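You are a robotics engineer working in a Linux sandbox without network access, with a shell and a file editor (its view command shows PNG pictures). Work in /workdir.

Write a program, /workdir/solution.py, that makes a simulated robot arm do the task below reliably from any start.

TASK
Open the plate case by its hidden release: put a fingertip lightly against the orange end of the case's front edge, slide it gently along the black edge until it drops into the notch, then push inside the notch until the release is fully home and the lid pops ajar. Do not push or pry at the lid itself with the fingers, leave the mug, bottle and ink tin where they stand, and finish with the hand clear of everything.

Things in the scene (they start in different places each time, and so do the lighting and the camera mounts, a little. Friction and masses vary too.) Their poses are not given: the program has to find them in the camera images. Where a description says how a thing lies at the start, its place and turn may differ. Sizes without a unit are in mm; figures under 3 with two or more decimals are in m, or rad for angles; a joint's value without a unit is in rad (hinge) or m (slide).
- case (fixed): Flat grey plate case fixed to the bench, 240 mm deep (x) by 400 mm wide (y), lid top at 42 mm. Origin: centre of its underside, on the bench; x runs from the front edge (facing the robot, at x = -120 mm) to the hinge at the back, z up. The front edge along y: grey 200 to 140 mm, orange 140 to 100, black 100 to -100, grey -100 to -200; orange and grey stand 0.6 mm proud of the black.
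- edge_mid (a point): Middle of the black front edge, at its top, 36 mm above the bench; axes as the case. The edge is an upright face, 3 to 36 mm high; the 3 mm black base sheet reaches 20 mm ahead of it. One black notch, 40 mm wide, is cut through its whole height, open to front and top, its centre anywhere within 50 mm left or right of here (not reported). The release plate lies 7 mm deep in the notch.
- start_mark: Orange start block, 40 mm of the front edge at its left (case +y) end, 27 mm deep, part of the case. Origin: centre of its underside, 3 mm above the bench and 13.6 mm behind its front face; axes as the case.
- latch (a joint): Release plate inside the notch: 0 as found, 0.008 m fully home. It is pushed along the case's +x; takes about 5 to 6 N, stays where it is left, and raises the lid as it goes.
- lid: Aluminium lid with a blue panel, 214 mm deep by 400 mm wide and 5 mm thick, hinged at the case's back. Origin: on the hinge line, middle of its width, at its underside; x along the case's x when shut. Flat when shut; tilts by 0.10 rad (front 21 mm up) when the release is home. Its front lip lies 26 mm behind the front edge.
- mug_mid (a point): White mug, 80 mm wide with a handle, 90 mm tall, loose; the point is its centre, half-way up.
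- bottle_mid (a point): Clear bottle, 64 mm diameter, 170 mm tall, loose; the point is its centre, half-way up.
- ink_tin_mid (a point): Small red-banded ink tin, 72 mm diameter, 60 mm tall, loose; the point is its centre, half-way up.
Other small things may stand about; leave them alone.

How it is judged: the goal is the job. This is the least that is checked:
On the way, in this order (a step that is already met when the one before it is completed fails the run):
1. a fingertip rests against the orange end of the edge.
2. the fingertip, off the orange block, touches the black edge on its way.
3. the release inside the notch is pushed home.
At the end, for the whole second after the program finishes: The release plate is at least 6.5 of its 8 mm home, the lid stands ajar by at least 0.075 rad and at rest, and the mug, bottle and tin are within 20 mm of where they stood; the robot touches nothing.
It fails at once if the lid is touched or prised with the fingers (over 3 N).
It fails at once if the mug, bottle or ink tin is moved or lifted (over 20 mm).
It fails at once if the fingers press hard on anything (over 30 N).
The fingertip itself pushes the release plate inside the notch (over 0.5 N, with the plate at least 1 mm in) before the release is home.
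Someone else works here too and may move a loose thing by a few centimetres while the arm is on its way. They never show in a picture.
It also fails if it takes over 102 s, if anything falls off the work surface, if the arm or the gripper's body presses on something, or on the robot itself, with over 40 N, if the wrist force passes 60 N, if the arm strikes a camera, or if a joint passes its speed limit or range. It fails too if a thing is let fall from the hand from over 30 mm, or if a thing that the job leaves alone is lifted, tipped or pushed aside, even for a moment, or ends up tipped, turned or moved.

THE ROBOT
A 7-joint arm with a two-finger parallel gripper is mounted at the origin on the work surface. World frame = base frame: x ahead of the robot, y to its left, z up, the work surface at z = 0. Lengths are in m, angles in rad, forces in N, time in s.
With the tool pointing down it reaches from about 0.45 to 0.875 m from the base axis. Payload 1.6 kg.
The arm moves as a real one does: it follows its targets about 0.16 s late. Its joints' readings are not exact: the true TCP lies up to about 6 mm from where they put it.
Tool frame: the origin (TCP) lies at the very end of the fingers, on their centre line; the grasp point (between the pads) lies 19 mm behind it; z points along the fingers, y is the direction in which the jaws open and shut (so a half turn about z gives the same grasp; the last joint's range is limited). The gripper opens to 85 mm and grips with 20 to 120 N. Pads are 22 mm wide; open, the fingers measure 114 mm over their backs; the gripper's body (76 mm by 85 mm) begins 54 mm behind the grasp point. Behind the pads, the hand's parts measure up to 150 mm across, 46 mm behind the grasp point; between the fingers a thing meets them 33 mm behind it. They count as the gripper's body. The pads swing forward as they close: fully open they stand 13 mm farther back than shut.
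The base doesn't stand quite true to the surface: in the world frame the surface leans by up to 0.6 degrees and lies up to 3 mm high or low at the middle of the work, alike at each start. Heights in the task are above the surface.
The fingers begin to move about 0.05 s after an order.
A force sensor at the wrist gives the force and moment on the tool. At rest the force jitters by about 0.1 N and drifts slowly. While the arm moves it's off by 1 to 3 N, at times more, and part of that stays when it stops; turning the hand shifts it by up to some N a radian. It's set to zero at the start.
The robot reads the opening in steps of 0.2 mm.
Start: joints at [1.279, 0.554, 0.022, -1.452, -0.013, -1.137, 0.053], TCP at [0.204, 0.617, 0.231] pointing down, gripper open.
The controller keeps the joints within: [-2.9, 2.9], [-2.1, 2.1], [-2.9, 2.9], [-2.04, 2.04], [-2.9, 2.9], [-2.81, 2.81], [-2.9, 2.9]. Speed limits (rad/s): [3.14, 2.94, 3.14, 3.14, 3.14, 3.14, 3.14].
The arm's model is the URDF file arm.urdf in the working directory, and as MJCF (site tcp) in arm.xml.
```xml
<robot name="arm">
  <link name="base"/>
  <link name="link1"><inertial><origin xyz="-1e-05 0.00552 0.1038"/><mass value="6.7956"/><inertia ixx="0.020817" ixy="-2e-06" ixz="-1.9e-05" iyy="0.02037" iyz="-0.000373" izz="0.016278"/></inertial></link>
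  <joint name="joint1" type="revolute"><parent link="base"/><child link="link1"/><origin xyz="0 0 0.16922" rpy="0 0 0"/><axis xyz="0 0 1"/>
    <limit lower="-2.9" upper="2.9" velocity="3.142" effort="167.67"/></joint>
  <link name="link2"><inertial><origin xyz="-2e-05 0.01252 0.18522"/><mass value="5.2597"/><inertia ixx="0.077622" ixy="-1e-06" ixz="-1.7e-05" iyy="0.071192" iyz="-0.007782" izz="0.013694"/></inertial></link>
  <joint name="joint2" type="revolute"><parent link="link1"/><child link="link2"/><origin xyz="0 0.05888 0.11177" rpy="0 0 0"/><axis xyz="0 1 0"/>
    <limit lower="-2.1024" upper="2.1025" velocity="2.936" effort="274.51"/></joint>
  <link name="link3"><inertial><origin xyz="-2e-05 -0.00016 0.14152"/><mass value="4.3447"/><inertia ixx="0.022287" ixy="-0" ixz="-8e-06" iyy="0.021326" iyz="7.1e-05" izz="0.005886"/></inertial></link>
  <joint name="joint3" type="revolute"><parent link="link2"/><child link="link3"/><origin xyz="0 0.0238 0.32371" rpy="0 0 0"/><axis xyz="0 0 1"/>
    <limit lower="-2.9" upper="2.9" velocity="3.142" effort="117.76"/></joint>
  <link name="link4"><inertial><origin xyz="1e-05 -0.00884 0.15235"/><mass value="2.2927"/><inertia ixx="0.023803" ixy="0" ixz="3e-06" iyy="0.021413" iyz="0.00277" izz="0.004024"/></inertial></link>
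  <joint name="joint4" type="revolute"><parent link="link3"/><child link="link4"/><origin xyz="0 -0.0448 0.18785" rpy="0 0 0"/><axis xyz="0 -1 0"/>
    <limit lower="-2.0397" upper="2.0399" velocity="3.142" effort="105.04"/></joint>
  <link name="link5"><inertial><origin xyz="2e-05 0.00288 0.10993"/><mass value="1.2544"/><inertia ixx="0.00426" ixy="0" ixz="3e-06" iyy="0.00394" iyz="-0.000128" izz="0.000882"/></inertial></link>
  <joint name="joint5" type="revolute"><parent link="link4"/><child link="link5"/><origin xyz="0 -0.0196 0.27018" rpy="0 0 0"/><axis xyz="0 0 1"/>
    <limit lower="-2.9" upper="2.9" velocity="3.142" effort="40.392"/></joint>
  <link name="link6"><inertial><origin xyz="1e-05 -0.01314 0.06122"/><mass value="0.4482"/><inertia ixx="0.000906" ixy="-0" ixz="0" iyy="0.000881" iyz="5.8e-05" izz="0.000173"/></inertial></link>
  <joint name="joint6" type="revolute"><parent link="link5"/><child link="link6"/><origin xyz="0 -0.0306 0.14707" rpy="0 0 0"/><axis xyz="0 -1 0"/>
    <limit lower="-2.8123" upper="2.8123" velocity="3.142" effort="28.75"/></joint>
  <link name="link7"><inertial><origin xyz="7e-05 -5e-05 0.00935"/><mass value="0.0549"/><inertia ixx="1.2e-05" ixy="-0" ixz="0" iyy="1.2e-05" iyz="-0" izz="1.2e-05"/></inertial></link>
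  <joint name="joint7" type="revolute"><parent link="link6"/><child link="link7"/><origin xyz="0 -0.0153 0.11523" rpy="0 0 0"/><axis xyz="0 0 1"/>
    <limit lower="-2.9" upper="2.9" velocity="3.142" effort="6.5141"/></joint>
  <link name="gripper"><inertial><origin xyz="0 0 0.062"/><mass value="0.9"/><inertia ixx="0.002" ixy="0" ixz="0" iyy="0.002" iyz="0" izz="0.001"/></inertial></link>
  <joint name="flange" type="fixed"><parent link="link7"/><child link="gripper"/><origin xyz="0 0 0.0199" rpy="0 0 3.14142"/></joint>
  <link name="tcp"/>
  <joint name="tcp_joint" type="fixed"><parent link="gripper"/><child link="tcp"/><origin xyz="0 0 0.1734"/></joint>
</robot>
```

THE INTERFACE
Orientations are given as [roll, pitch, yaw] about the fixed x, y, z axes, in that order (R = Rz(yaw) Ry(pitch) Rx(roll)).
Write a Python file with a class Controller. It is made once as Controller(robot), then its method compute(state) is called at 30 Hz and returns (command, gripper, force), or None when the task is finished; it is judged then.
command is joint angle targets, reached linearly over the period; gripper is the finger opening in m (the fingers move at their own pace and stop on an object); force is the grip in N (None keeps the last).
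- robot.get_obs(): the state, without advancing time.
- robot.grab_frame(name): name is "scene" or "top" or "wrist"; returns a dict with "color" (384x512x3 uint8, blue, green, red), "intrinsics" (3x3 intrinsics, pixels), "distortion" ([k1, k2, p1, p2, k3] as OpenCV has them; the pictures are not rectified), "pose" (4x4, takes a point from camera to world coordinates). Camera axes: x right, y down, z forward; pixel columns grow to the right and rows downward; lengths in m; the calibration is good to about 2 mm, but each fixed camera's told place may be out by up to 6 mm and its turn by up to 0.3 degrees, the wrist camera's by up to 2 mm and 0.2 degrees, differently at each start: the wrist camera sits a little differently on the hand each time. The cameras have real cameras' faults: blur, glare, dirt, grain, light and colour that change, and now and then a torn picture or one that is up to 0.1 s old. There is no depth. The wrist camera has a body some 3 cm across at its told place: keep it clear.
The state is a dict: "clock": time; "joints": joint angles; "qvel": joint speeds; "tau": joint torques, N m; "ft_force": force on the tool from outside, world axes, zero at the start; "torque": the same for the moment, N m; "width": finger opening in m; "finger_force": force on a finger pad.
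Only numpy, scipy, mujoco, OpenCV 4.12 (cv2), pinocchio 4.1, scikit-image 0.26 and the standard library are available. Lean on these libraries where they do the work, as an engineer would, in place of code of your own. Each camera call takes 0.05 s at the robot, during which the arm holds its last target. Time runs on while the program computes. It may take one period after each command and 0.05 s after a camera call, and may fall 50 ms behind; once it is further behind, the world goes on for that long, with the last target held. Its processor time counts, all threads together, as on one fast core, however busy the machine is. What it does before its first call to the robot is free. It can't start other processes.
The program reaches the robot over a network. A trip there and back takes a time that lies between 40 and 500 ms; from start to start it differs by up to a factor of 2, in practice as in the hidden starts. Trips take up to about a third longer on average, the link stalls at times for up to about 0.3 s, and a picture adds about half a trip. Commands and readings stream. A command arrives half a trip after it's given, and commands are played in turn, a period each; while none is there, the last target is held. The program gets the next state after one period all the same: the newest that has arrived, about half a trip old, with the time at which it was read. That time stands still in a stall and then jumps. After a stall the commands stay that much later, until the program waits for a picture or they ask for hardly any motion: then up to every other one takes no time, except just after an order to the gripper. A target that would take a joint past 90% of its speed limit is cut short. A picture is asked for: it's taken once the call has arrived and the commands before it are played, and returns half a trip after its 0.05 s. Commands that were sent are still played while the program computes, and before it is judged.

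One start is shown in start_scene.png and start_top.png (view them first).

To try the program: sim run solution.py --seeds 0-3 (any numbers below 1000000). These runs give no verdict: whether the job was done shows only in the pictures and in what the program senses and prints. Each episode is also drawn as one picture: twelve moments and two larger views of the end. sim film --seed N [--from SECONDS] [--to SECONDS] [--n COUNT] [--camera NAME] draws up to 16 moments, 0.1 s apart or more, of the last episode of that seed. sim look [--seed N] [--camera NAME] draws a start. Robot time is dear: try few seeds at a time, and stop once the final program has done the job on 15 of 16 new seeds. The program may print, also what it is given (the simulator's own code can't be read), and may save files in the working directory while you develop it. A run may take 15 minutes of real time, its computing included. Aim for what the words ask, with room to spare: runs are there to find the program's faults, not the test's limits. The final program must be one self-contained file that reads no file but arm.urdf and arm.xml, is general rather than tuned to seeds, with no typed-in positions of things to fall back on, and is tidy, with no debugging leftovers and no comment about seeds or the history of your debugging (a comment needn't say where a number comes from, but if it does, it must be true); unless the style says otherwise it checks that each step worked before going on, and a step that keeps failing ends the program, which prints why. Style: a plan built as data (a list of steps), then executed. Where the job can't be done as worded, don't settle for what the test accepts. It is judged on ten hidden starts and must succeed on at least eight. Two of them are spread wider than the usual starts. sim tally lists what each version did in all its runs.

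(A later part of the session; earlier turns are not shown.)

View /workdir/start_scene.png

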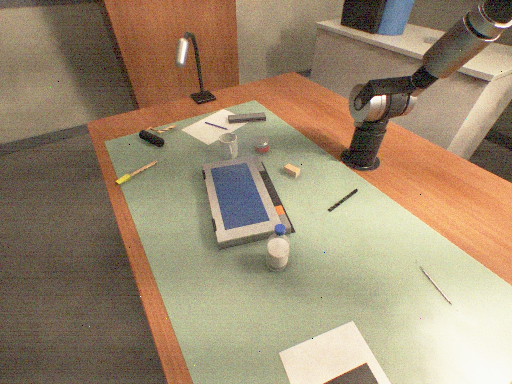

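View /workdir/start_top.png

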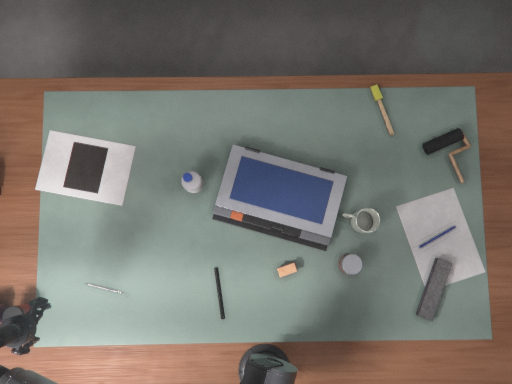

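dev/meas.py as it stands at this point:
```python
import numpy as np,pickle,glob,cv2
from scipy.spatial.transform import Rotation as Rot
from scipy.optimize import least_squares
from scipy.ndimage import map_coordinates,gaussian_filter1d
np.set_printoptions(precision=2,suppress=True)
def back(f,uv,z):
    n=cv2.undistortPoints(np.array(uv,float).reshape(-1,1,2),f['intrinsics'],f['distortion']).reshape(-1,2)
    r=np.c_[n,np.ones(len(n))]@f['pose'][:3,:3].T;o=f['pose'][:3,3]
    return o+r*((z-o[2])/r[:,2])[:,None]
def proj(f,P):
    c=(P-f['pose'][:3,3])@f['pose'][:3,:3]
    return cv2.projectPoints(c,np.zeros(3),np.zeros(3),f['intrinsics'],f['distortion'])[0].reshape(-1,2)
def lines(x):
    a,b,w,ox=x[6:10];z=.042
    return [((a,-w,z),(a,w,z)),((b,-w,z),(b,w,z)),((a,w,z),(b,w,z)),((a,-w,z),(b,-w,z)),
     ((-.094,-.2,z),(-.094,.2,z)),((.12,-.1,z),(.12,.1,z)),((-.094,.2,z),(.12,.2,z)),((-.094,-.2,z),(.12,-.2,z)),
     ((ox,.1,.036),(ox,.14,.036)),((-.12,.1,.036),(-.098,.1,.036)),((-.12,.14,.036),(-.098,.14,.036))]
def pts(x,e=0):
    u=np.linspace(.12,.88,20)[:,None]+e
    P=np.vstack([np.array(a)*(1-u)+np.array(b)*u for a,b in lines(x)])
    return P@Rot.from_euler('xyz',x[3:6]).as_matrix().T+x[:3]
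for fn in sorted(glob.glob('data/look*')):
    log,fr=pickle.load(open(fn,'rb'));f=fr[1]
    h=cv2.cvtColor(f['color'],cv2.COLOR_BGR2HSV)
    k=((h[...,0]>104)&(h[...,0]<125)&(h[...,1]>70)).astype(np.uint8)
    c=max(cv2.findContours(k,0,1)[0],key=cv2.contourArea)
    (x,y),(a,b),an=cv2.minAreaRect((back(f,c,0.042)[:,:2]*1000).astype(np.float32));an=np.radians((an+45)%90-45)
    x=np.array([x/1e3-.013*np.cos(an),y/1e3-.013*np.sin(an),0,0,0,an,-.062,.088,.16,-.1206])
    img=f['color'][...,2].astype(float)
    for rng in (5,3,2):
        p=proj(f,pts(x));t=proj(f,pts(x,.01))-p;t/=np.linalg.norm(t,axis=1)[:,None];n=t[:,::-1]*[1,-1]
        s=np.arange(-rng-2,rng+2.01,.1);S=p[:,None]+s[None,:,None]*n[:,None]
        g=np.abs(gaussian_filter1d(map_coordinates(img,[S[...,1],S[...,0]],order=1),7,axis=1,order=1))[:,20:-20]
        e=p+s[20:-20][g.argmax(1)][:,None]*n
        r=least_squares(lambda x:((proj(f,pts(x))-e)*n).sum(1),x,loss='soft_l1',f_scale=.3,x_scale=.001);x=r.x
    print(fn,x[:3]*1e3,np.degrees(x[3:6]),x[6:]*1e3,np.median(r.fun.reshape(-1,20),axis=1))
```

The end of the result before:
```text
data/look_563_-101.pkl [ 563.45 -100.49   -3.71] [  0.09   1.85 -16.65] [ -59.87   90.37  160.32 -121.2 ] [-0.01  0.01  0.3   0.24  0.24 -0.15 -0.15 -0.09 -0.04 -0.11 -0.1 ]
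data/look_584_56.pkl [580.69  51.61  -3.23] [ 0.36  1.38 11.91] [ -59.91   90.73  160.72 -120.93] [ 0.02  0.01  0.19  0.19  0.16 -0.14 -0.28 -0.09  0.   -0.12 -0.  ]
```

```bash
cd /workdir; cat >> dev/meas.py <<'E'
    x0=x.copy();x0[6:]=[-.06,.09,.16,-.1206]
    for j,f in enumerate(fr):
      for mode in (6,4):
        x=x0.copy();img=f['color'][...,2].astype(float)
        idx=[0,1,2,3,4,5] if mode==6 else [0,1,2,5]
        if mode==4:x[3:5]=0
        def full(v):
            y=x.copy();y[idx]=v;return y
        for rng in ((12,8,5,3,2) if j>1 else (5,3,2)):
            p=proj(f,pts(x));t=proj(f,pts(x,.01))-p;t/=np.linalg.norm(t,axis=1)[:,None];n=t[:,::-1]*[1,-1]
            ok=(p[:,0]>10)&(p[:,0]<500)&(p[:,1]>10)&(p[:,1]<370)
            s=np.arange(-rng-2,rng+2.01,.1);S=p[:,None]+s[None,:,None]*n[:,None]
            g=np.abs(gaussian_filter1d(map_coordinates(img,[S[...,1],S[...,0]],order=1),7,axis=1,order=1))[:,20:-20]
            e=p+s[20:-20][g.argmax(1)][:,None]*n
            r=least_squares(lambda v:((proj(f,pts(full(v)))-e)*n).sum(1)[ok],x[idx],loss='soft_l1',f_scale=.3,x_scale=.001);x=full(r.x)
        o=Rot.from_euler('xyz',x[3:6]).apply([-.12,.12,.036])+x[:3]
        print(j,mode,o*1e3,np.degrees(x[3:6]),np.median(abs(r.fun)).round(2))
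E
python3 dev/meas.py
```

```text
data/look_563_-101.pkl [ 563.45 -100.49   -3.71] [  0.09   1.85 -16.65] [ -59.87   90.37  160.32 -121.2 ] [-0.01  0.01  0.3   0.24  0.24 -0.15 -0.15 -0.09 -0.04 -0.11 -0.1 ]
0 6 [479.12  47.36  46.21] [  0.68   2.4  -15.94] 0.1
0 4 [479.41  47.62  37.08] [  0.     0.   -16.01] 0.19
1 6 [483.93  48.02  37.79] [  0.26   2.16 -16.57] 0.2
1 4 [483.75  49.17  32.47] [  0.     0.   -16.75] 0.6
2 6 [483.48  47.51  36.52] [  0.29   3.1  -16.52] 0.2
2 4 [483.58  47.48  32.78] [  0.     0.   -16.59] 0.4
3 6 [484.25  47.79  35.05] [  0.28   3.1  -16.27] 0.26
3 4 [484.09  47.78  33.08] [  0.     0.   -16.36] 0.31
4 6 [485.39  48.63  36.15] [ -0.36   1.69 -16.48] 0.2
4 4 [485.51  48.8   35.23] [  0.     0.   -16.48] 0.3
data/look_584_56.pkl [580.69  51.61  -3.23] [ 0.36  1.38 11.91] [ -59.91   90.73  160.72 -120.93] [ 0.02  0.01  0.19  0.19  0.16 -0.14 -0.28 -0.09  0.   -0.12 -0.  ]
0 6 [439.34 147.1   40.15] [-0.3   1.2  12.54] 0.1
0 4 [439.44 147.2   37.77] [ 0.   0.  12.5] 0.1
1 6 [439.53 143.96  37.44] [ 0.51  1.38 12.  ] 0.2
1 4 [438.88 144.71  33.37] [ 0.    0.   11.97] 0.35
2 6 [439.47 142.12  36.75] [ 0.77  1.63 12.06] 0.1
2 4 [439.41 142.    35.  ] [ 0.   0.  12.1] 0.2
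3 6 [440.25 142.23  37.28] [-0.34  1.08 12.05] 0.19
3 4 [440.28 142.14  36.46] [ 0.    0.   12.04] 0.23
4 6 [441.41 142.95  39.52] [ 0.49  1.5  11.96] 0.12
4 4 [441.4  142.91  39.32] [ 0.    0.   11.92] 0.2
```

```bash
cd /workdir; cat > dev/probe.py <<'E'
import numpy as np, pickle, time, os, cv2, mujoco
from scipy.ndimage import map_coordinates,gaussian_filter1d
from scipy.optimize import least_squares
exec(open('/workdir/dev/look.py').read().replace('class Controller','class Base').replace('data/look_','data/probe_'))
def proj(f,P):
    c=(P-f['pose'][:3,3])@f['pose'][:3,:3]
    return cv2.projectPoints(c,np.zeros(3),np.zeros(3),f['intrinsics'],f['distortion'])[0].reshape(-1,2)
def pts(x,e=0):
    a,b,w,ox,z=-.06,.09,.16,-.1206,.042
    L=[((a,-w,z),(a,w,z)),((b,-w,z),(b,w,z)),((a,w,z),(b,w,z)),((a,-w,z),(b,-w,z)),((ox,.1,.036),(ox,.14,.036)),((-.12,.1,.036),(-.098,.1,.036))]
    u=np.linspace(.12,.88,14)[:,None]+e
    P=np.vstack([np.array(a)*(1-u)+np.array(b)*u for a,b in L])
    return P@Rot.from_euler('xyz',x[3:6]).as_matrix().T+x[:3]
def fit(f,x):
    img=f['color'][...,2].astype(float)
    for rng in (9,4,2):
        p=proj(f,pts(x));t=proj(f,pts(x,.01))-p;t/=np.linalg.norm(t,axis=1)[:,None];n=t[:,::-1]*[1,-1]
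        s=np.arange(-rng-2,rng+2.01,.1);S=p[:,None]+s[None,:,None]*n[:,None]
        g=np.abs(gaussian_filter1d(map_coordinates(img,[S[...,1],S[...,0]],order=1),7,axis=1,order=1))[:,20:-20]
        e=p+s[20:-20][g.argmax(1)][:,None]*n
        r=least_squares(lambda x:((proj(f,pts(x))-e)*n).sum(1),x,loss='soft_l1',f_scale=.3,x_scale=.001);x=r.x
    print('fit',x,np.median(abs(r.fun)));return x
class Controller(Base):
    def run(s):
        s.q=np.array(s.st['joints'])
        f=s.r.grab_frame('top');s.fr.append(f);h=cv2.cvtColor(f['color'],cv2.COLOR_BGR2HSV)
        k=((h[...,0]>104)&(h[...,0]<125)&(h[...,1]>90)).astype(np.uint8)
        c=max(cv2.findContours(k,0,1)[0],key=cv2.contourArea)
        (x,y),(a,b),an=cv2.minAreaRect((back(f,c,0.042)[:,:2]*1000).astype(np.float32))
        an=np.radians((an+45)%90-45)
        Rc=Rot.from_euler('z',an).as_matrix();s.c=c=np.array([x/1e3,y/1e3,0])-Rc@[0.015,0,0]
        R=Rc@Rot.from_euler('y',-np.radians(8)).as_matrix()@np.diag([1,-1,-1.])
        yield from s.move(c+Rc@[-.07,0,.26],R,-0.9,4)
        f=s.r.grab_frame('wrist');s.fr.append(f)
        x=fit(f,np.r_[c,0,0,an]);o=Rot.from_euler('xyz',x[3:6]).apply([-.12,0,.036])+x[:3]-[0,0,.036]
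        Rc=Rot.from_euler('z',x[5]).as_matrix();R=Rc@Rot.from_euler('y',-np.radians(8)).as_matrix()@np.diag([1,-1,-1.])
        s.fr.append((o,Rc))
        p=np.array([-.021,.12,.023])
        yield from s.move(o+Rc@(p+[0,0,.06]),R,-0.9,2.5)
        yield from s.move(o+Rc@p,R,-0.9,2)
        f0=np.mean([l[0]['ft_force'] for l in s.log[-6:]],0)
        F=lambda:-(np.mean([l[0]['ft_force'] for l in s.log[-3:]],0)-f0)@Rc[:,0]
        def go(): s.q=ik(o+Rc@p,R,-.9,s.q)
        while F()<1.5 and p[0]<0: p[0]+=.0012/30;go();yield
        for i in range(60):yield
        for k in range(6):
            if F()>7:break
            p[0]+=.0003;go()
            for i in range(45):yield
        s.fr.append(s.r.grab_frame('wrist'));yield
        while p[1]>-.05:
            p[1]-=.008/30;p[0]+=np.clip(4-F(),-8,4)*.00012/30;go();yield
            if abs(F())>18 or abs((s.st['ft_force']-f0)@Rc[:,1])>10:break
        s.fr.append(s.r.grab_frame('wrist'));yield
        yield from s.move(o+Rc@(p+[-.02,0.002,0]),R,-0.9,1)
E
sim run dev/probe.py --seeds 4; cat > dev/plot.py <<'E'
import numpy as np,pickle,sys,cv2,mujoco
m=mujoco.MjModel.from_xml_path('/workdir/arm.xml');d=mujoco.MjData(m)
def fk(q):
    d.qpos[:]=q;mujoco.mj_kinematics(m,d);return d.site_xpos[0].copy()
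def panel(t,ys,title,W=1500,H=230):
    im=np.full((H,W,3),255,np.uint8);lo=min(y.min() for y in ys);hi=max(y.max() for y in ys)+1e-9
    X=lambda t_:50+(t_-t[0])/(t[-1]-t[0])*(W-60);Y=lambda y:H-15-(y-lo)/(hi-lo)*(H-30)
    st=min(s for s in (.1,.2,.5,1,2,5,10,20,50,100) if (hi-lo)/s<10)
    for v in np.arange(np.ceil(lo/st)*st,hi,st):
        cv2.line(im,(50,int(Y(v))),(W,int(Y(v))),(225,)*3);cv2.putText(im,f'{v:.1f}',(2,int(Y(v))+4),0,.4,(0,0,0))
    for v in np.arange(np.ceil(t[0]),t[-1],2):
        cv2.line(im,(int(X(v)),0),(int(X(v)),H),(225,)*3);cv2.putText(im,f'{v:.0f}',(int(X(v)),H-2),0,.4,(0,0,0))
    for y,c in zip(ys,((0,0,220),(0,150,0),(220,0,0),(0,0,0))):
        cv2.polylines(im,[np.c_[X(t),Y(y)].astype(np.int32)],False,c,1,cv2.LINE_AA)
    cv2.putText(im,title,(60,14),0,.5,(0,0,0));return im
if __name__=='__main__':
    log,fr=pickle.load(open(sys.argv[1],'rb'));o,Rc=[f for f in fr if isinstance(f,tuple)][0]
    t=np.array([l[0]['clock'] for l in log]);F=-np.array([l[0]['ft_force'] for l in log])@Rc
    pm=(np.array([fk(l[0]['joints']) for l in log])-o)@Rc*1e3;pc=(np.array([fk(l[1]) for l in log])-o)@Rc*1e3
    k=(pc[:,2]<28)&(pc[:,0]>-24)
    t,F,pm,pc=t[k],F[k],pm[k],pc[k]
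    cv2.imwrite('/tmp/a.png',np.vstack([panel(t,F.T,'F xyz',H=330),panel(t,[pm[:,0],pc[:,0]],'x meas, cmd',H=400),panel(t,[pm[:,1],pc[:,1]],'y'),panel(t,[pm[:,2],pc[:,2]],'z',H=150)]))
E
python3 dev/plot.py data/probe*
```

View /tmp/a.png

```text
seed 4: ran (48.17 s)
  peaks (forces smoothed over 0.04 s; joint_speed as a share of its limit): {'wrist_N': 20.7, 'joint_speed': 0.14}
  printed:
    fit [ 6.66558756e-01  1.91454605e-03 -4.29474162e-03 -5.73312525e-04
      3.95379945e-02 -2.56488459e-01] 0.10352157788415692
seed 4 drawn, picture: /workdir/pics/film_5_4.png
1 run
```

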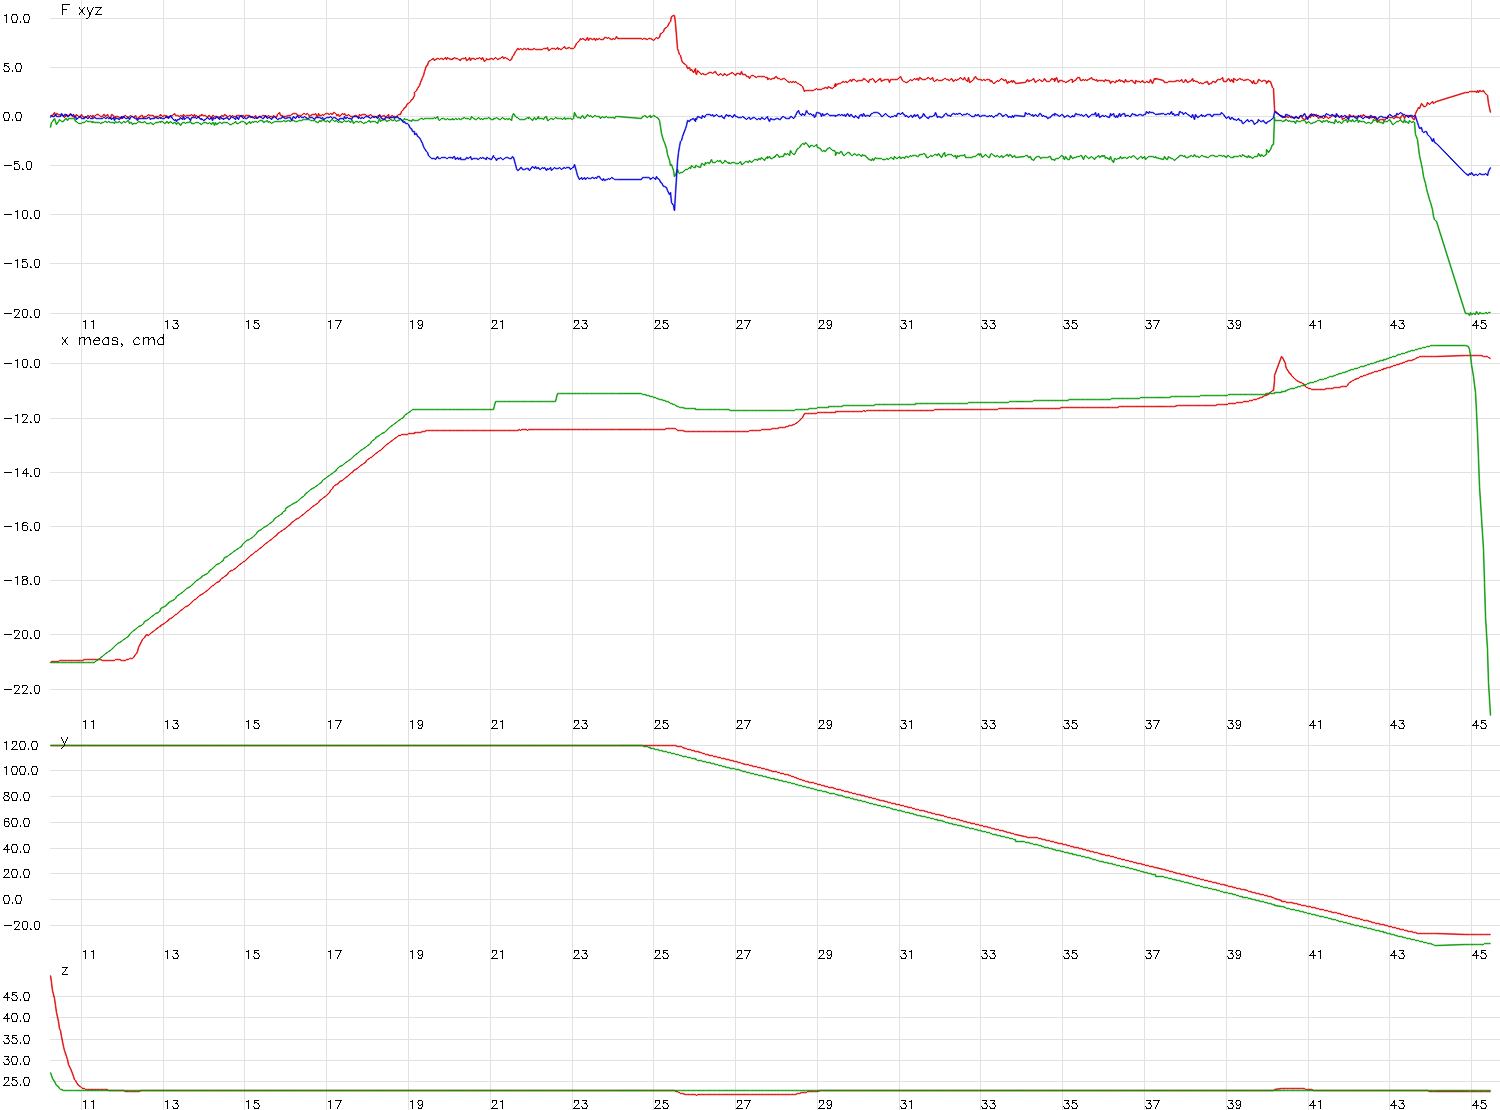

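```bash
cd /workdir; cat > dev/meas2.py <<'E'
exec(open('dev/meas.py').read().split('for fn in')[0])
def lines(x):
    a,b,w,ox=-.06,.09,.16,-.1206;z=.042+x[7]
    def L(p):
        d=.12-p[0];return (.12-d*np.cos(x[6]),p[1],p[2]+d*np.sin(x[6]))
    l=[((a,-w,z),(a,w,z)),((b,-w,z),(b,w,z)),((a,w,z),(b,w,z)),((a,-w,z),(b,-w,z)),((-.094,.2,z),(.12,.2,z)),((-.094,-.2,z),(.12,-.2,z))]
    return [(L(p),L(q)) for p,q in l]+[((ox,.1,.036),(ox,.14,.036)),((-.12,.1,.036),(-.098,.1,.036)),((-.12,-.1,.036),(-.098,-.1,.036)),((ox,-.1,.036),(ox,-.2,.036)),((ox,.14,.036),(ox,.2,.036)),((-.14,-.2,.003),(-.14,-.05,.003)),((-.14,.2,.003),(-.14,.05,.003))]
for fn,x in zip(sorted(glob.glob('data/look*')),([.5635,-.1005,-.002,0,0,-.29,0.02,0],[.5807,.0516,-.002,0,0,.208,0.02,0])):
    log,fr=pickle.load(open(fn,'rb'));f=fr[1];x=np.array(x)
    img=f['color'][...,2].astype(float)
    for rng in (4,3,2):
        p=proj(f,pts(x));t=proj(f,pts(x,.01))-p;t/=np.linalg.norm(t,axis=1)[:,None];n=t[:,::-1]*[1,-1]
        s=np.arange(-rng-2,rng+2.01,.1);S=p[:,None]+s[None,:,None]*n[:,None]
        g=np.abs(gaussian_filter1d(map_coordinates(img,[S[...,1],S[...,0]],order=1),7,axis=1,order=1))[:,20:-20]
        e=p+s[20:-20][g.argmax(1)][:,None]*n
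        r=least_squares(lambda v:((proj(f,pts(np.r_[v,0]))-e)*n).sum(1),x[:7],loss='soft_l1',f_scale=.3,x_scale=.001);x=np.r_[r.x,0]
    print(fn,x[:3]*1e3,np.degrees(x[3:7]),np.median(r.fun.reshape(-1,20),axis=1))
log,fr=pickle.load(open(glob.glob('data/probe*')[0],'rb'))
a=[f['color'] for f in fr if isinstance(f,dict)]
cv2.imwrite('/tmp/a.png',np.vstack([np.hstack(a[2:4]),cv2.resize(a[1][0:256],None,fx=2,fy=2,interpolation=cv2.INTER_CUBIC)]))
E
python3 dev/meas2.py
```

View /tmp/a.png

```text
data/look_563_-101.pkl [ 563.92 -100.49   -3.51] [  0.05   1.18 -16.68  -0.05] [ 0.1   0.09  0.31  0.5  -0.05 -0.2  -0.8  -0.2  -0.15  0.1  -0.1   0.09
 -0.2 ]
data/look_584_56.pkl [581.15  51.86  -1.89] [ 0.38  0.78 12.05 -0.33] [-0.01  0.05  0.    0.56  0.21 -0.34 -0.11 -0.19 -0.09  0.2  -0.11  0.3
  0.11]
```

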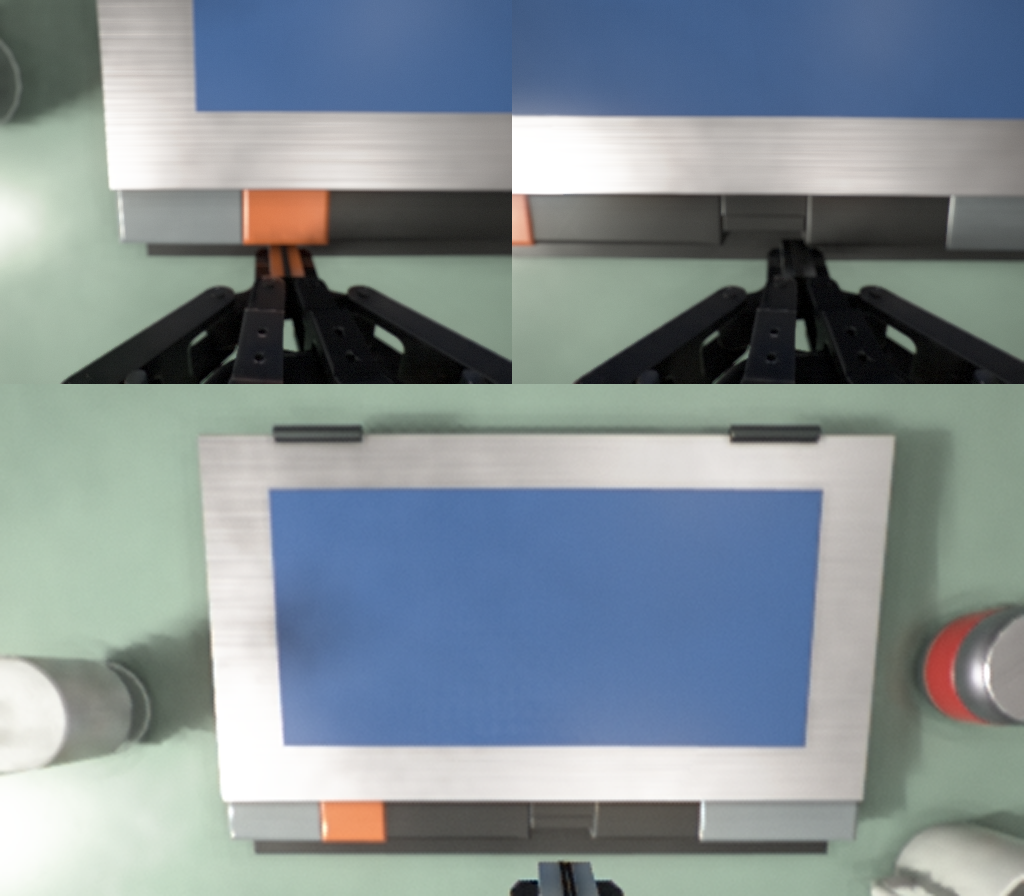

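```bash
cd /workdir; cat > solution.py <<'E'
"""Open the plate case by its hidden release.

The cameras find the case; the notch is found by touch. The shut fingers serve as
one fingertip. PLAN, near the end of the file, lists the steps.

The "edge frame" has the case's axes (x into the case, y left, z up) and its origin
on the bench below the middle of the black front edge. Units: m, rad, N, s.
"""
from collections import Counter, deque
from typing import Callable, NamedTuple

import cv2
import mujoco
import numpy as np
from scipy.ndimage import gaussian_filter1d, map_coordinates
from scipy.optimize import least_squares
from scipy.spatial.transform import Rotation

# The case, in the edge frame.
EDGE_TOP, LID_TOP = 0.036, 0.042
HINGE = np.array([0.240, 0.0, 0.037])
PANEL_FRONT, PANEL_BACK, PANEL_HALF_WIDTH = 0.060, 0.210, 0.160
BLACK_HALF_WIDTH, ORANGE_LEFT, ORANGE_PROUD = 0.100, 0.140, 0.0006
NOTCH_WIDTH, NOTCH_SPREAD = 0.040, 0.050
PLATE_DEPTH, PLATE_TRAVEL = 0.007, 0.008
LID_AJAR = 0.085

# The robot.
DT = 1 / 30
GRIP_FORCE = 20.0
TIP_WIDTH = 0.014                           # both pads together, along the edge
TIP_CORNER = np.array([0.011, 0.0, 0.0])    # leading corner of the pads, tool frame
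JOINT_LIMITS = np.array([2.85, 2.05, 2.85, 2.025, 2.85, 2.75, 2.85])
LINK_DELAY = 1.1                            # generous time from a command to its reading

# Postures as (backward lean of the hand, joint 3), best first. Leaning back keeps the
# knuckles far from the lid; less lean and a swung-out elbow reach nearer the base.
POSTURES = [(0.14, -0.9), (0.10, -1.1), (0.05, -1.2), (0.0, -1.3), (-0.04, -1.3), (-0.08, -1.3)]

# Places of the fingertip, in the edge frame.
VIEW_POINT = np.array([0.06, 0.0, 0.26])
TOUCH_Y, TOUCH_Z, HOVER_Z = 0.117, 0.022, 0.09
STANDOFF = 0.010
PLACE_TOLERANCE = 0.009

# Contact.
TOUCH_SPEED, SLIDE_SPEED, PUSH_SPEED, SEAT_SPEED = 0.0009, 0.008, 0.0014, 0.0005
TOUCH_FORCE, SLIDE_FORCE, HOME_FORCE, FORCE_LIMIT = 1.5, 3.5, 9.5, 18.0
FORCE_GAIN = 0.00012                        # m/s per N of force error
MAX_LEAD = 0.011                            # of the sliding target over the reading

PICTURE_TRIES, STEP_TRIES = 8, 3


class StepFailed(Exception):
    """A step's check was not met."""


def turn(axis, angle):
    return Rotation.from_euler(axis, angle).as_matrix()


class Edge(NamedTuple):
    """The edge frame in the world."""
    origin: np.ndarray
    yaw: float

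    @property
    def axes(self):
        return turn("z", self.yaw)

    def tool_pose(self, tip, lean):
        """TCP position and rotation that put the fingertip at `tip`, pointing down."""
        axes = self.axes
        rotation = axes @ turn("y", -lean) @ np.diag([1.0, -1.0, -1.0])
        return self.origin + axes @ tip - rotation @ TIP_CORNER, rotation

    def tip(self, position, rotation):
        """The fingertip's place for a TCP pose."""
        return (position + rotation @ TIP_CORNER - self.origin) @ self.axes


class Kinematics:
    """Arm model; joint 3 is given, which leaves six joints for the pose."""
    FREE = [0, 1, 3, 4, 5, 6]

    def __init__(self):
        self.model = mujoco.MjModel.from_xml_path("arm.xml")
        self.data = mujoco.MjData(self.model)
        self.site = self.model.site("tcp").id

    def forward(self, joints):
        self.data.qpos[:] = joints
        mujoco.mj_kinematics(self.model, self.data)
        return (self.data.site_xpos[self.site].copy(),
                self.data.site_xmat[self.site].reshape(3, 3).copy())

    def inverse(self, position, rotation, swivel, guess):
        """Joints near `guess` for the pose, or None if it is out of reach."""
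        joints = np.array(guess, float)
        joints[2] = swivel
        jacobian = np.zeros((6, 7))
        for _ in range(30):
            p, r = self.forward(joints)
            error = np.r_[position - p, Rotation.from_matrix(rotation @ r.T).as_rotvec()]
            if np.abs(error).max() < 1e-6:
                return joints if np.all(np.abs(joints) < JOINT_LIMITS) else None
            mujoco.mj_comPos(self.model, self.data)
            mujoco.mj_jacSite(self.model, self.data, jacobian[:3], jacobian[3:], self.site)
            change = np.linalg.solve(jacobian[:, self.FREE], error)
            joints[self.FREE] += change * min(1.0, 0.3 / np.abs(change).max())
        return None


# ---------------------------------------------------------------- vision

def project(frame, points):
    local = (points - frame["pose"][:3, 3]) @ frame["pose"][:3, :3]
    pixels, _ = cv2.projectPoints(local, np.zeros(3), np.zeros(3),
                                  frame["intrinsics"], frame["distortion"])
    return pixels.reshape(-1, 2)


def back_project(frame, pixels, height):
    flat = cv2.undistortPoints(np.asarray(pixels, float).reshape(-1, 1, 2),
                               frame["intrinsics"], frame["distortion"]).reshape(-1, 2)
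    rays = np.c_[flat, np.ones(len(flat))] @ frame["pose"][:3, :3].T
    eye = frame["pose"][:3, 3]
    return eye + rays * ((height - eye[2]) / rays[:, 2])[:, None]


def find_edge_frame(frame):
    """Rough edge frame from the blue panel, confirmed by the orange block; else None."""
    image = cv2.GaussianBlur(frame["color"].astype(np.float32), (0, 0), 1.0)
    blueness = (image[..., 0] - image[..., 1]) / (image[..., 0] + image[..., 1] + 20)
    size = np.array([PANEL_BACK - PANEL_FRONT, 2 * PANEL_HALF_WIDTH])
    best, best_misfit = None, 0.25
    for level in np.arange(0.03, 0.28, 0.02):
        mask = (blueness > level).astype(np.uint8)
        for outline in cv2.findContours(mask, cv2.RETR_EXTERNAL, cv2.CHAIN_APPROX_SIMPLE)[0]:
            if cv2.contourArea(outline) < 1000:
                continue
            points = back_project(frame, outline, LID_TOP)[:, :2].astype(np.float32)
            centre, sides, degrees = cv2.minAreaRect(points)
            unfilled = 1 - cv2.contourArea(points) / np.prod(sides)
            misfit = np.abs(np.sort(sides) / size - 1).sum() + 0.5 * unfilled
            if misfit < best_misfit:
                yaw = np.radians(degrees + (90 if sides[0] > sides[1] else 0))
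                best, best_misfit = (np.r_[centre, 0.0], yaw), misfit
    if best is None:
        return None
    centre, yaw = best
    if turn("z", yaw)[:, 0] @ centre < 0:       # the front edge faces the robot
        yaw -= np.pi
    axes = turn("z", yaw)
    origin = centre - axes[:, 0] * (PANEL_FRONT + PANEL_BACK) / 2
    block = origin + axes @ [0.013, (BLACK_HALF_WIDTH + ORANGE_LEFT) / 2, EDGE_TOP]
    pixel = project(frame, block[None])[0]
    blue, _, red = cv2.getRectSubPix(image, (3, 3), tuple(pixel)).mean(axis=(0, 1))
    return Edge(origin, yaw) if red > 1.2 * blue else None


def line_samples(lines):
    """Points along (start, end, count) lines, and the same a little further along."""
    points, ahead = [], []
    for start, end, count in lines:
        start, span = np.array(start), np.subtract(end, start)
        share = np.linspace(0.12, 0.88, count)[:, None]
        points.append(start + share * span)
        ahead.append(start + (share + 0.01) * span)
    return np.vstack(points), np.vstack(ahead)


# Each line runs with its side that is darker in red on the left, seen from above.
PANEL_CORNERS = [(PANEL_FRONT, -PANEL_HALF_WIDTH, LID_TOP), (PANEL_BACK, -PANEL_HALF_WIDTH, LID_TOP),
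                 (PANEL_BACK, PANEL_HALF_WIDTH, LID_TOP), (PANEL_FRONT, PANEL_HALF_WIDTH, LID_TOP)]
PANEL_LINES = [(PANEL_CORNERS[i - 1], PANEL_CORNERS[i], 16) for i in range(4)]
FRONT_LINES = [
    ((-ORANGE_PROUD, BLACK_HALF_WIDTH, EDGE_TOP), (-ORANGE_PROUD, ORANGE_LEFT, EDGE_TOP), 8),
    ((0.022, BLACK_HALF_WIDTH, EDGE_TOP), (0.0, BLACK_HALF_WIDTH, EDGE_TOP), 8),
    ((0.0, -BLACK_HALF_WIDTH, EDGE_TOP), (0.022, -BLACK_HALF_WIDTH, EDGE_TOP), 8)]


def fit_lines(frame, lines, place, guess, prior=lambda values: ()):
    """Values for which place(values, points) lays the lines on the picture's edges, or None."""
    red = frame["color"][..., 2].astype(np.float32)
    points, ahead = line_samples(lines)
    values = np.array(guess, float)
    for reach in (7, 3, 2):
        pixels = project(frame, place(values, points))
        along = project(frame, place(values, ahead)) - pixels
        normals = along[:, ::-1] * [-1, 1] / np.linalg.norm(along, axis=1)[:, None]
        offsets = np.arange(-reach - 2, reach + 2.01, 0.1)
        scans = pixels[:, None] + offsets[None, :, None] * normals[:, None]
        profiles = map_coordinates(red, [scans[..., 1], scans[..., 0]], order=1, mode="nearest")
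        slopes = gaussian_filter1d(profiles, 7, axis=1, order=1)[:, 20:-20]
        seen = pixels + offsets[20:-20][slopes.argmax(axis=1)][:, None] * normals

        def misses(v):
            return ((project(frame, place(v, points)) - seen) * normals).sum(axis=1)

        values = least_squares(lambda v: np.r_[misses(v), prior(v)], values, loss="soft_l1",
                               f_scale=0.3, x_scale="jac", ftol=1e-4, max_nfev=15).x
    return values if np.mean(np.abs(misses(values)) < 1.2) > 0.8 else None


def place_case(pose, points):
    """Edge-frame points in the world, for a case pose [x, y, z, roll, pitch, yaw]."""
    return pose[:3] + points @ turn("xyz", pose[3:]).T


def fit_case(frame):
    """Pose of the shut case, which lies nearly level, or None."""
    rough = find_edge_frame(frame)
    if rough is None:
        return None
    return fit_lines(frame, PANEL_LINES + FRONT_LINES, place_case,
                     np.r_[rough.origin, 0.0, 0.0, rough.yaw], lambda pose: 30 * pose[3:5])


def fit_lid(frame, case_pose):
    """The lid's angle as a one-element array, or None."""
    def place_lid(angle, points):
        return place_case(case_pose, HINGE + (points - HINGE) @ turn("y", angle[0]).T)
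    return fit_lines(frame, PANEL_LINES, place_lid, [0.06])


# ---------------------------------------------------------------- motion

class Arm:
    """Holds the joint target and recent readings. Motions are generators: a yield is a period."""

    def __init__(self):
        self.kinematics = Kinematics()
        self.readings = deque(maxlen=12)
        self.target = None
        self.force_zero = np.zeros(3)

    def read(self, state):
        if self.target is None:
            self.target = np.array(state["joints"], float)
        if not self.readings or state["clock"] > self.state["clock"]:
            self.readings.append(state)

    @property
    def state(self):
        return self.readings[-1]

    def force(self, count=3):
        """Mean force on the tool over the last readings, world axes."""
        return np.mean([s["ft_force"] for s in list(self.readings)[-count:]], axis=0) - self.force_zero

    def aim(self, position, rotation, swivel):
        joints = self.kinematics.inverse(position, rotation, swivel, self.target)
        if joints is None:
            raise StepFailed("the path leaves the arm's reach")
        self.target = joints

    def wait(self, seconds):
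        end = self.state["clock"] + seconds
        while self.state["clock"] < end:
            yield

    def move(self, position, rotation, swivel, speed, guarded=True):
        """Straight, smooth move at a mean speed."""
        start, start_rotation = self.kinematics.forward(self.target)
        start_swivel = self.target[2]
        spin = Rotation.from_matrix(rotation @ start_rotation.T).as_rotvec()
        seconds = max(0.6, np.linalg.norm(position - start) / speed,
                      np.linalg.norm(spin) / 0.5, abs(swivel - start_swivel) / 0.4)
        for t in np.linspace(0, 1, int(seconds / DT) + 1)[1:]:
            if guarded and np.linalg.norm(self.force()) > FORCE_LIMIT:
                raise StepFailed("the hand met something on its way")
            share = t ** 3 * (10 - 15 * t + 6 * t * t)
            self.aim(start + share * (position - start),
                     Rotation.from_rotvec(share * spin).as_matrix() @ start_rotation,
                     start_swivel + share * (swivel - start_swivel))
            yield

    def settle(self):
        """Wait until the arm rests at its target, then zero the force reading."""
        end = self.state["clock"] + 4.0
        while np.abs(self.state["joints"] - self.target).max() > 0.003:
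            if self.state["clock"] > end:
                raise StepFailed("the arm does not reach its target")
            yield
        yield from self.wait(0.6)
        self.force_zero = self.force_zero + self.force(count=10)


# ---------------------------------------------------------------- the job

class Job:
    """The steps, and what they have found out so far."""

    def __init__(self, robot, arm):
        self.robot, self.arm = robot, arm
        self.edge = None            # Edge, first rough and then measured
        self.view = None            # tool pose and joint 3 for the wrist pictures
        self.case_pose = None       # as fitted from that view
        self.lean, self.swivel = POSTURES[0]
        self.notch = None           # fingertip's place in the middle of the notch's mouth

    def tip(self):
        """The fingertip's place as read."""
        return self.edge.tip(*self.arm.kinematics.forward(self.arm.state["joints"]))

    def tip_target(self):
        return self.edge.tip(*self.arm.kinematics.forward(self.arm.target))

    def pressing(self, count=3):
        """Force of the fingertip on the case, edge axes."""
        force = -self.arm.force(count) @ self.edge.axes
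        if np.linalg.norm(force) > FORCE_LIMIT:
            raise StepFailed(f"the fingertip presses too hard ({np.linalg.norm(force):.0f} N)")
        return force

    def creep(self, tip, inward, along=0.0):
        """Move the target `tip` on for one period at these speeds."""
        tip += np.array([inward, along, 0.0]) * DT
        self.arm.aim(*self.edge.tool_pose(tip, self.lean), self.swivel)
        yield

    def keep_pressure(self):
        """Inward speed that brings the pressure on the edge to SLIDE_FORCE."""
        return FORCE_GAIN * (SLIDE_FORCE - self.pressing()[0])

    def move_tip(self, tip, speed, guarded=True):
        yield from self.arm.move(*self.edge.tool_pose(np.array(tip), self.lean),
                                 self.swivel, speed, guarded)

    def come_before_edge(self, y):
        """Bring the fingertip down in front of the edge, from above."""
        yield from self.move_tip([-STANDOFF, y, HOVER_Z], 0.10)
        yield from self.move_tip([-STANDOFF, y, TOUCH_Z], 0.04)

    def measure(self, camera, fit, tolerance):
        """Mean of the first two pictures' fits that agree."""
        earlier = []
        for _ in range(PICTURE_TRIES):
            values = fit(self.robot.grab_frame(camera))
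            yield
            if values is None:
                continue
            for other in earlier:
                if np.all(np.abs(values - other) < tolerance):
                    return (values + other) / 2
            earlier.append(values)
        raise StepFailed(f"no two {camera} pictures gave the same answer")

    def find_case(self):
        for camera in ("top", "top", "scene") * 2:
            self.edge = find_edge_frame(self.robot.grab_frame(camera))
            yield
            if self.edge is not None:
                lean, swivel = POSTURES[0]
                self.view = (*self.edge.tool_pose(VIEW_POINT, lean), swivel)
                return
        raise StepFailed("no blue panel with an orange block beside it is in view")

    def go_to_view(self):
        yield from self.arm.move(*self.view, speed=0.16)
        yield from self.arm.settle()
        if self.arm.state["width"] > 0.003:
            raise StepFailed("the fingers are not shut")

    def measure_case(self):
        tolerance = [0.0015, 0.0015, 0.003, 0.02, 0.02, 0.005]
        self.case_pose = yield from self.measure("wrist", fit_case, tolerance)
        top = place_case(self.case_pose, np.array([0.0, 0.0, EDGE_TOP]))
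        if abs(top[2] - EDGE_TOP) > 0.018:
            raise StepFailed("the case as measured does not lie on the bench")
        self.edge = Edge(top - [0.0, 0.0, EDGE_TOP], self.case_pose[5])

    def choose_posture(self):
        """Take the first posture that reaches everything the fingertip may have to."""
        places = [[-STANDOFF - 0.001, y, z] for z in (HOVER_Z, TOUCH_Z)
                  for y in np.linspace(TOUCH_Y, -NOTCH_SPREAD - PLACE_TOLERANCE, 5)]
        for lean, swivel in POSTURES:
            joints = self.arm.target
            for tip in places:
                pose = self.edge.tool_pose(np.array(tip), lean)
                joints = self.arm.kinematics.inverse(*pose, swivel, joints)
                if joints is None:
                    break
            else:
                self.lean, self.swivel = lean, swivel
                return
            yield
        raise StepFailed("the front edge is out of the arm's reach")

    def go_to_orange(self):
        yield from self.come_before_edge(TOUCH_Y)
        yield from self.arm.settle()

    def touch_orange(self):
        """Creep up to the orange block and rest lightly against it."""
        tip = self.tip_target()
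        while True:
            while self.pressing()[0] < TOUCH_FORCE:
                if tip[0] > PLACE_TOLERANCE:
                    raise StepFailed("no edge was felt where the orange block was seen")
                yield from self.creep(tip, TOUCH_SPEED)
            yield from self.arm.wait(LINK_DELAY)
            if self.pressing(count=8)[0] > TOUCH_FORCE:
                break
        for _ in range(int(1.0 / DT)):
            yield from self.creep(tip, self.keep_pressure())

    def slide_to_notch(self):
        """Slide along the edge under light pressure until pressure and drag fall away."""
        half_play = (NOTCH_WIDTH - TIP_WIDTH) / 2
        margin = NOTCH_SPREAD + PLACE_TOLERANCE
        tip, speed = self.tip_target(), 0.0
        felt = deque(maxlen=int(1.5 / DT))      # (pressure plus drag, x) of late
        while True:
            force, here = self.pressing(), self.tip()
            load = force[0] - force[1]
            if here[1] < margin + half_play:
                usual_load, face = np.median(felt, axis=0)
                if usual_load < TOUCH_FORCE:
                    raise StepFailed("the fingertip does not follow the black edge")
                if load < 0.45 * usual_load:
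                    self.notch = np.array([face, here[1] - half_play, TOUCH_Z])
                    return
            if here[1] < -margin + half_play:
                raise StepFailed("no notch was felt")
            felt.append((load, here[0]))
            if here[1] - tip[1] > MAX_LEAD:     # the link is stalling
                yield
                continue
            speed = min(SLIDE_SPEED, speed + SLIDE_SPEED * DT)
            yield from self.creep(tip, self.keep_pressure(), -speed)

    def centre_in_notch(self):
        if self.tip_target()[2] > EDGE_TOP:
            yield from self.come_before_edge(self.notch[1])
        yield from self.move_tip(self.notch + [0.001, 0.0, 0.0], 0.008)
        yield from self.arm.settle()

    def push_release(self):
        """Push until the plate has gone its whole way and the force rises at its stop."""
        home = self.notch[0] + PLATE_DEPTH + PLATE_TRAVEL
        tip = self.tip_target()
        while self.pressing(count=4)[0] < HOME_FORCE or self.tip()[0] < home - 0.001:
            if self.pressing()[0] > TOUCH_FORCE * 2 and self.tip()[0] < self.notch[0] + PLATE_DEPTH / 2:
                raise StepFailed("the fingertip is not in the notch")
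            if tip[0] > home + 0.005:
                raise StepFailed("the release's stop was not felt")
            yield from self.creep(tip, PUSH_SPEED if tip[0] < home else SEAT_SPEED)
        yield from self.arm.wait(0.5)

    def withdraw(self):
        """If the fingertip is down at the edge, back it straight out and lift it."""
        if self.case_pose is None:
            return
        _, y, z = self.tip_target()
        if z < HOVER_Z - 0.001:
            yield from self.move_tip([-STANDOFF, y, z], 0.02, guarded=False)
            yield from self.move_tip([-STANDOFF, y, HOVER_Z], 0.06, guarded=False)

    def check_lid(self):
        angle, = yield from self.measure("wrist", lambda frame: fit_lid(frame, self.case_pose), 0.008)
        if angle < LID_AJAR:
            raise StepFailed(f"the lid stands at only {angle:.3f} rad")
        print(f"The lid stands ajar by {angle:.3f} rad.")


class Step(NamedTuple):
    name: str
    action: Callable
    retry_from: str


PLAN = [
    Step("find the case", Job.find_case, "find the case"),
    Step("go above the case", Job.go_to_view, "go above the case"),
    Step("measure the case", Job.measure_case, "measure the case"),
    Step("choose a posture", Job.choose_posture, "measure the case"),
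    Step("go to the orange block", Job.go_to_orange, "go above the case"),
    Step("touch the orange block", Job.touch_orange, "go above the case"),
    Step("slide to the notch", Job.slide_to_notch, "go to the orange block"),
    Step("centre in the notch", Job.centre_in_notch, "go to the orange block"),
    Step("push the release", Job.push_release, "go to the orange block"),
    Step("withdraw", Job.withdraw, "withdraw"),
    Step("stand clear", Job.go_to_view, "stand clear"),
    Step("check the lid", Job.check_lid, "centre in the notch"),
]


def execute(plan, job):
    """Run the steps in order; after a failed one, withdraw and resume where it says."""
    names = [step.name for step in plan]
    failures = Counter()
    index = 0
    while index < len(plan):
        step = plan[index]
        try:
            yield from step.action(job)
            index += 1
        except StepFailed as reason:
            print(f"Step '{step.name}' failed: {reason}.")
            failures[step.name] += 1
            yield from job.withdraw()
            if failures[step.name] == STEP_TRIES:
                raise StepFailed(f"'{step.name}' keeps failing: {reason}") from None
            index = names.index(step.retry_from)


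class Controller:
    def __init__(self, robot):
        self.arm = Arm()
        self.job = Job(robot, self.arm)
        self.run = execute(PLAN, self.job)

    def compute(self, state):
        self.arm.read(state)
        try:
            next(self.run)
        except StopIteration:
            return None
        except StepFailed as reason:
            print(f"Giving up: {reason}.")
            return None
        return self.arm.target, 0.0, GRIP_FORCE
E
cat > dev/vis.py <<'E'
import sys;sys.path.insert(0,'/workdir')
from solution import *
import pickle,glob,time
np.set_printoptions(precision=4,suppress=True)
for fn in sorted(glob.glob('data/look*')+glob.glob('data/probe*')):
    log,fr=pickle.load(open(fn,'rb'));t=time.time();e=find_edge_frame(fr[0]);t1=time.time();p=fit_case(fr[1]);t2=time.time()
    print(e,p,fit_lid(fr[1],p),t1-t,t2-t1)
f=dict(fr[0])
for i in range(1,32):
    if i==7:continue
    f['color']=cv2.imread(f'pics/look_{i}.png');print(i,find_edge_frame(f))
E
python3 dev/vis.py
```

```text
Edge(origin=array([ 0.4469, -0.0676,  0.    ]), yaw=np.float64(-0.2822743028918966)) [ 0.4489 -0.0662 -0.0006 -0.0052  0.0216 -0.2907] [-0.0021] 0.0077550411224365234 0.022890567779541016
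Edge(origin=array([0.466 , 0.0296, 0.    ]), yaw=np.float64(0.22079900748721396)) [0.4637 0.0268 0.0005 0.0015 0.0192 0.2092] [0.0006] 0.005227327346801758 0.022422075271606445
Edge(origin=array([0.5517, 0.0357, 0.    ]), yaw=np.float64(-0.25410937699349123)) [ 0.551   0.0326 -0.0019 -0.0058  0.0238 -0.2579] [-0.0014] 0.0051937103271484375 0.019609689712524414
1 Edge(origin=array([0.4459, 0.177 , 0.    ]), yaw=np.float64(0.30143175219338164))
2 Edge(origin=array([0.479 , 0.1192, 0.    ]), yaw=np.float64(-0.2521170661820027))
3 Edge(origin=array([ 0.494 , -0.1569,  0.    ]), yaw=np.float64(0.038920089477122895))
4 Edge(origin=array([0.5516, 0.0362, 0.    ]), yaw=np.float64(-0.25660515840905873))
5 Edge(origin=array([0.5441, 0.0201, 0.    ]), yaw=np.float64(-0.10901743132877506))
6 Edge(origin=array([ 0.4953, -0.0409,  0.    ]), yaw=np.float64(-0.07184036830154161))
8 Edge(origin=array([0.4311, 0.0951, 0.    ]), yaw=np.float64(-0.17862460589823081))
9 Edge(origin=array([0.5016, 0.1264, 0.    ]), yaw=np.float64(0.15704685915332486))
10 Edge(origin=array([ 0.5219, -0.0165,  0.    ]), yaw=np.float64(0.20726617105273312))
11 Edge(origin=array([ 0.4994, -0.0588,  0.    ]), yaw=np.float64(-0.22967806978532224))
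12 Edge(origin=array([ 0.4574, -0.0672,  0.    ]), yaw=np.float64(-0.2623457352967793))
13 Edge(origin=array([0.4128, 0.2332, 0.    ]), yaw=np.float64(-0.18693247007678737))
14 Edge(origin=array([0.4918, 0.1043, 0.    ]), yaw=np.float64(-0.11737363188111649))
15 Edge(origin=array([0.4947, 0.051 , 0.    ]), yaw=np.float64(0.2090257382297053))
16 Edge(origin=array([0.5001, 0.1307, 0.    ]), yaw=np.float64(-0.27081485387934023))
17 Edge(origin=array([ 0.4376, -0.0322,  0.    ]), yaw=np.float64(-0.062284147362010156))
18 Edge(origin=array([0.528 , 0.0353, 0.    ]), yaw=np.float64(-0.08564313275725866))
19 Edge(origin=array([0.5263, 0.1633, 0.    ]), yaw=np.float64(-0.26266917621116903))
20 Edge(origin=array([0.511 , 0.2197, 0.    ]), yaw=np.float64(-0.2523856459779372))
21 Edge(origin=array([0.4805, 0.1214, 0.    ]), yaw=np.float64(0.027917435009353078))
22 Edge(origin=array([0.4836, 0.0736, 0.    ]), yaw=np.float64(-0.21848586898815503))
23 Edge(origin=array([ 0.5112, -0.166 ,  0.    ]), yaw=np.float64(0.110921083843099))
24 Edge(origin=array([0.5047, 0.0984, 0.    ]), yaw=np.float64(-0.2449939092143678))
25 Edge(origin=array([ 0.4422, -0.087 ,  0.    ]), yaw=np.float64(-0.007997472753507928))
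26 Edge(origin=array([ 0.5322, -0.0338,  0.    ]), yaw=np.float64(-0.04215224741766521))
27 Edge(origin=array([ 0.476 , -0.0263,  0.    ]), yaw=np.float64(0.11766356690004233))
28 Edge(origin=array([ 0.5483, -0.0543,  0.    ]), yaw=np.float64(-0.11680451435616668))
29 Edge(origin=array([0.4438, 0.16  , 0.    ]), yaw=np.float64(-0.276722810441572))
30 Edge(origin=array([0.4756, 0.0284, 0.    ]), yaw=np.float64(-0.10687944560565965))
31 Edge(origin=array([ 0.4933, -0.096 ,  0.    ]), yaw=np.float64(0.0970387491274373))
```

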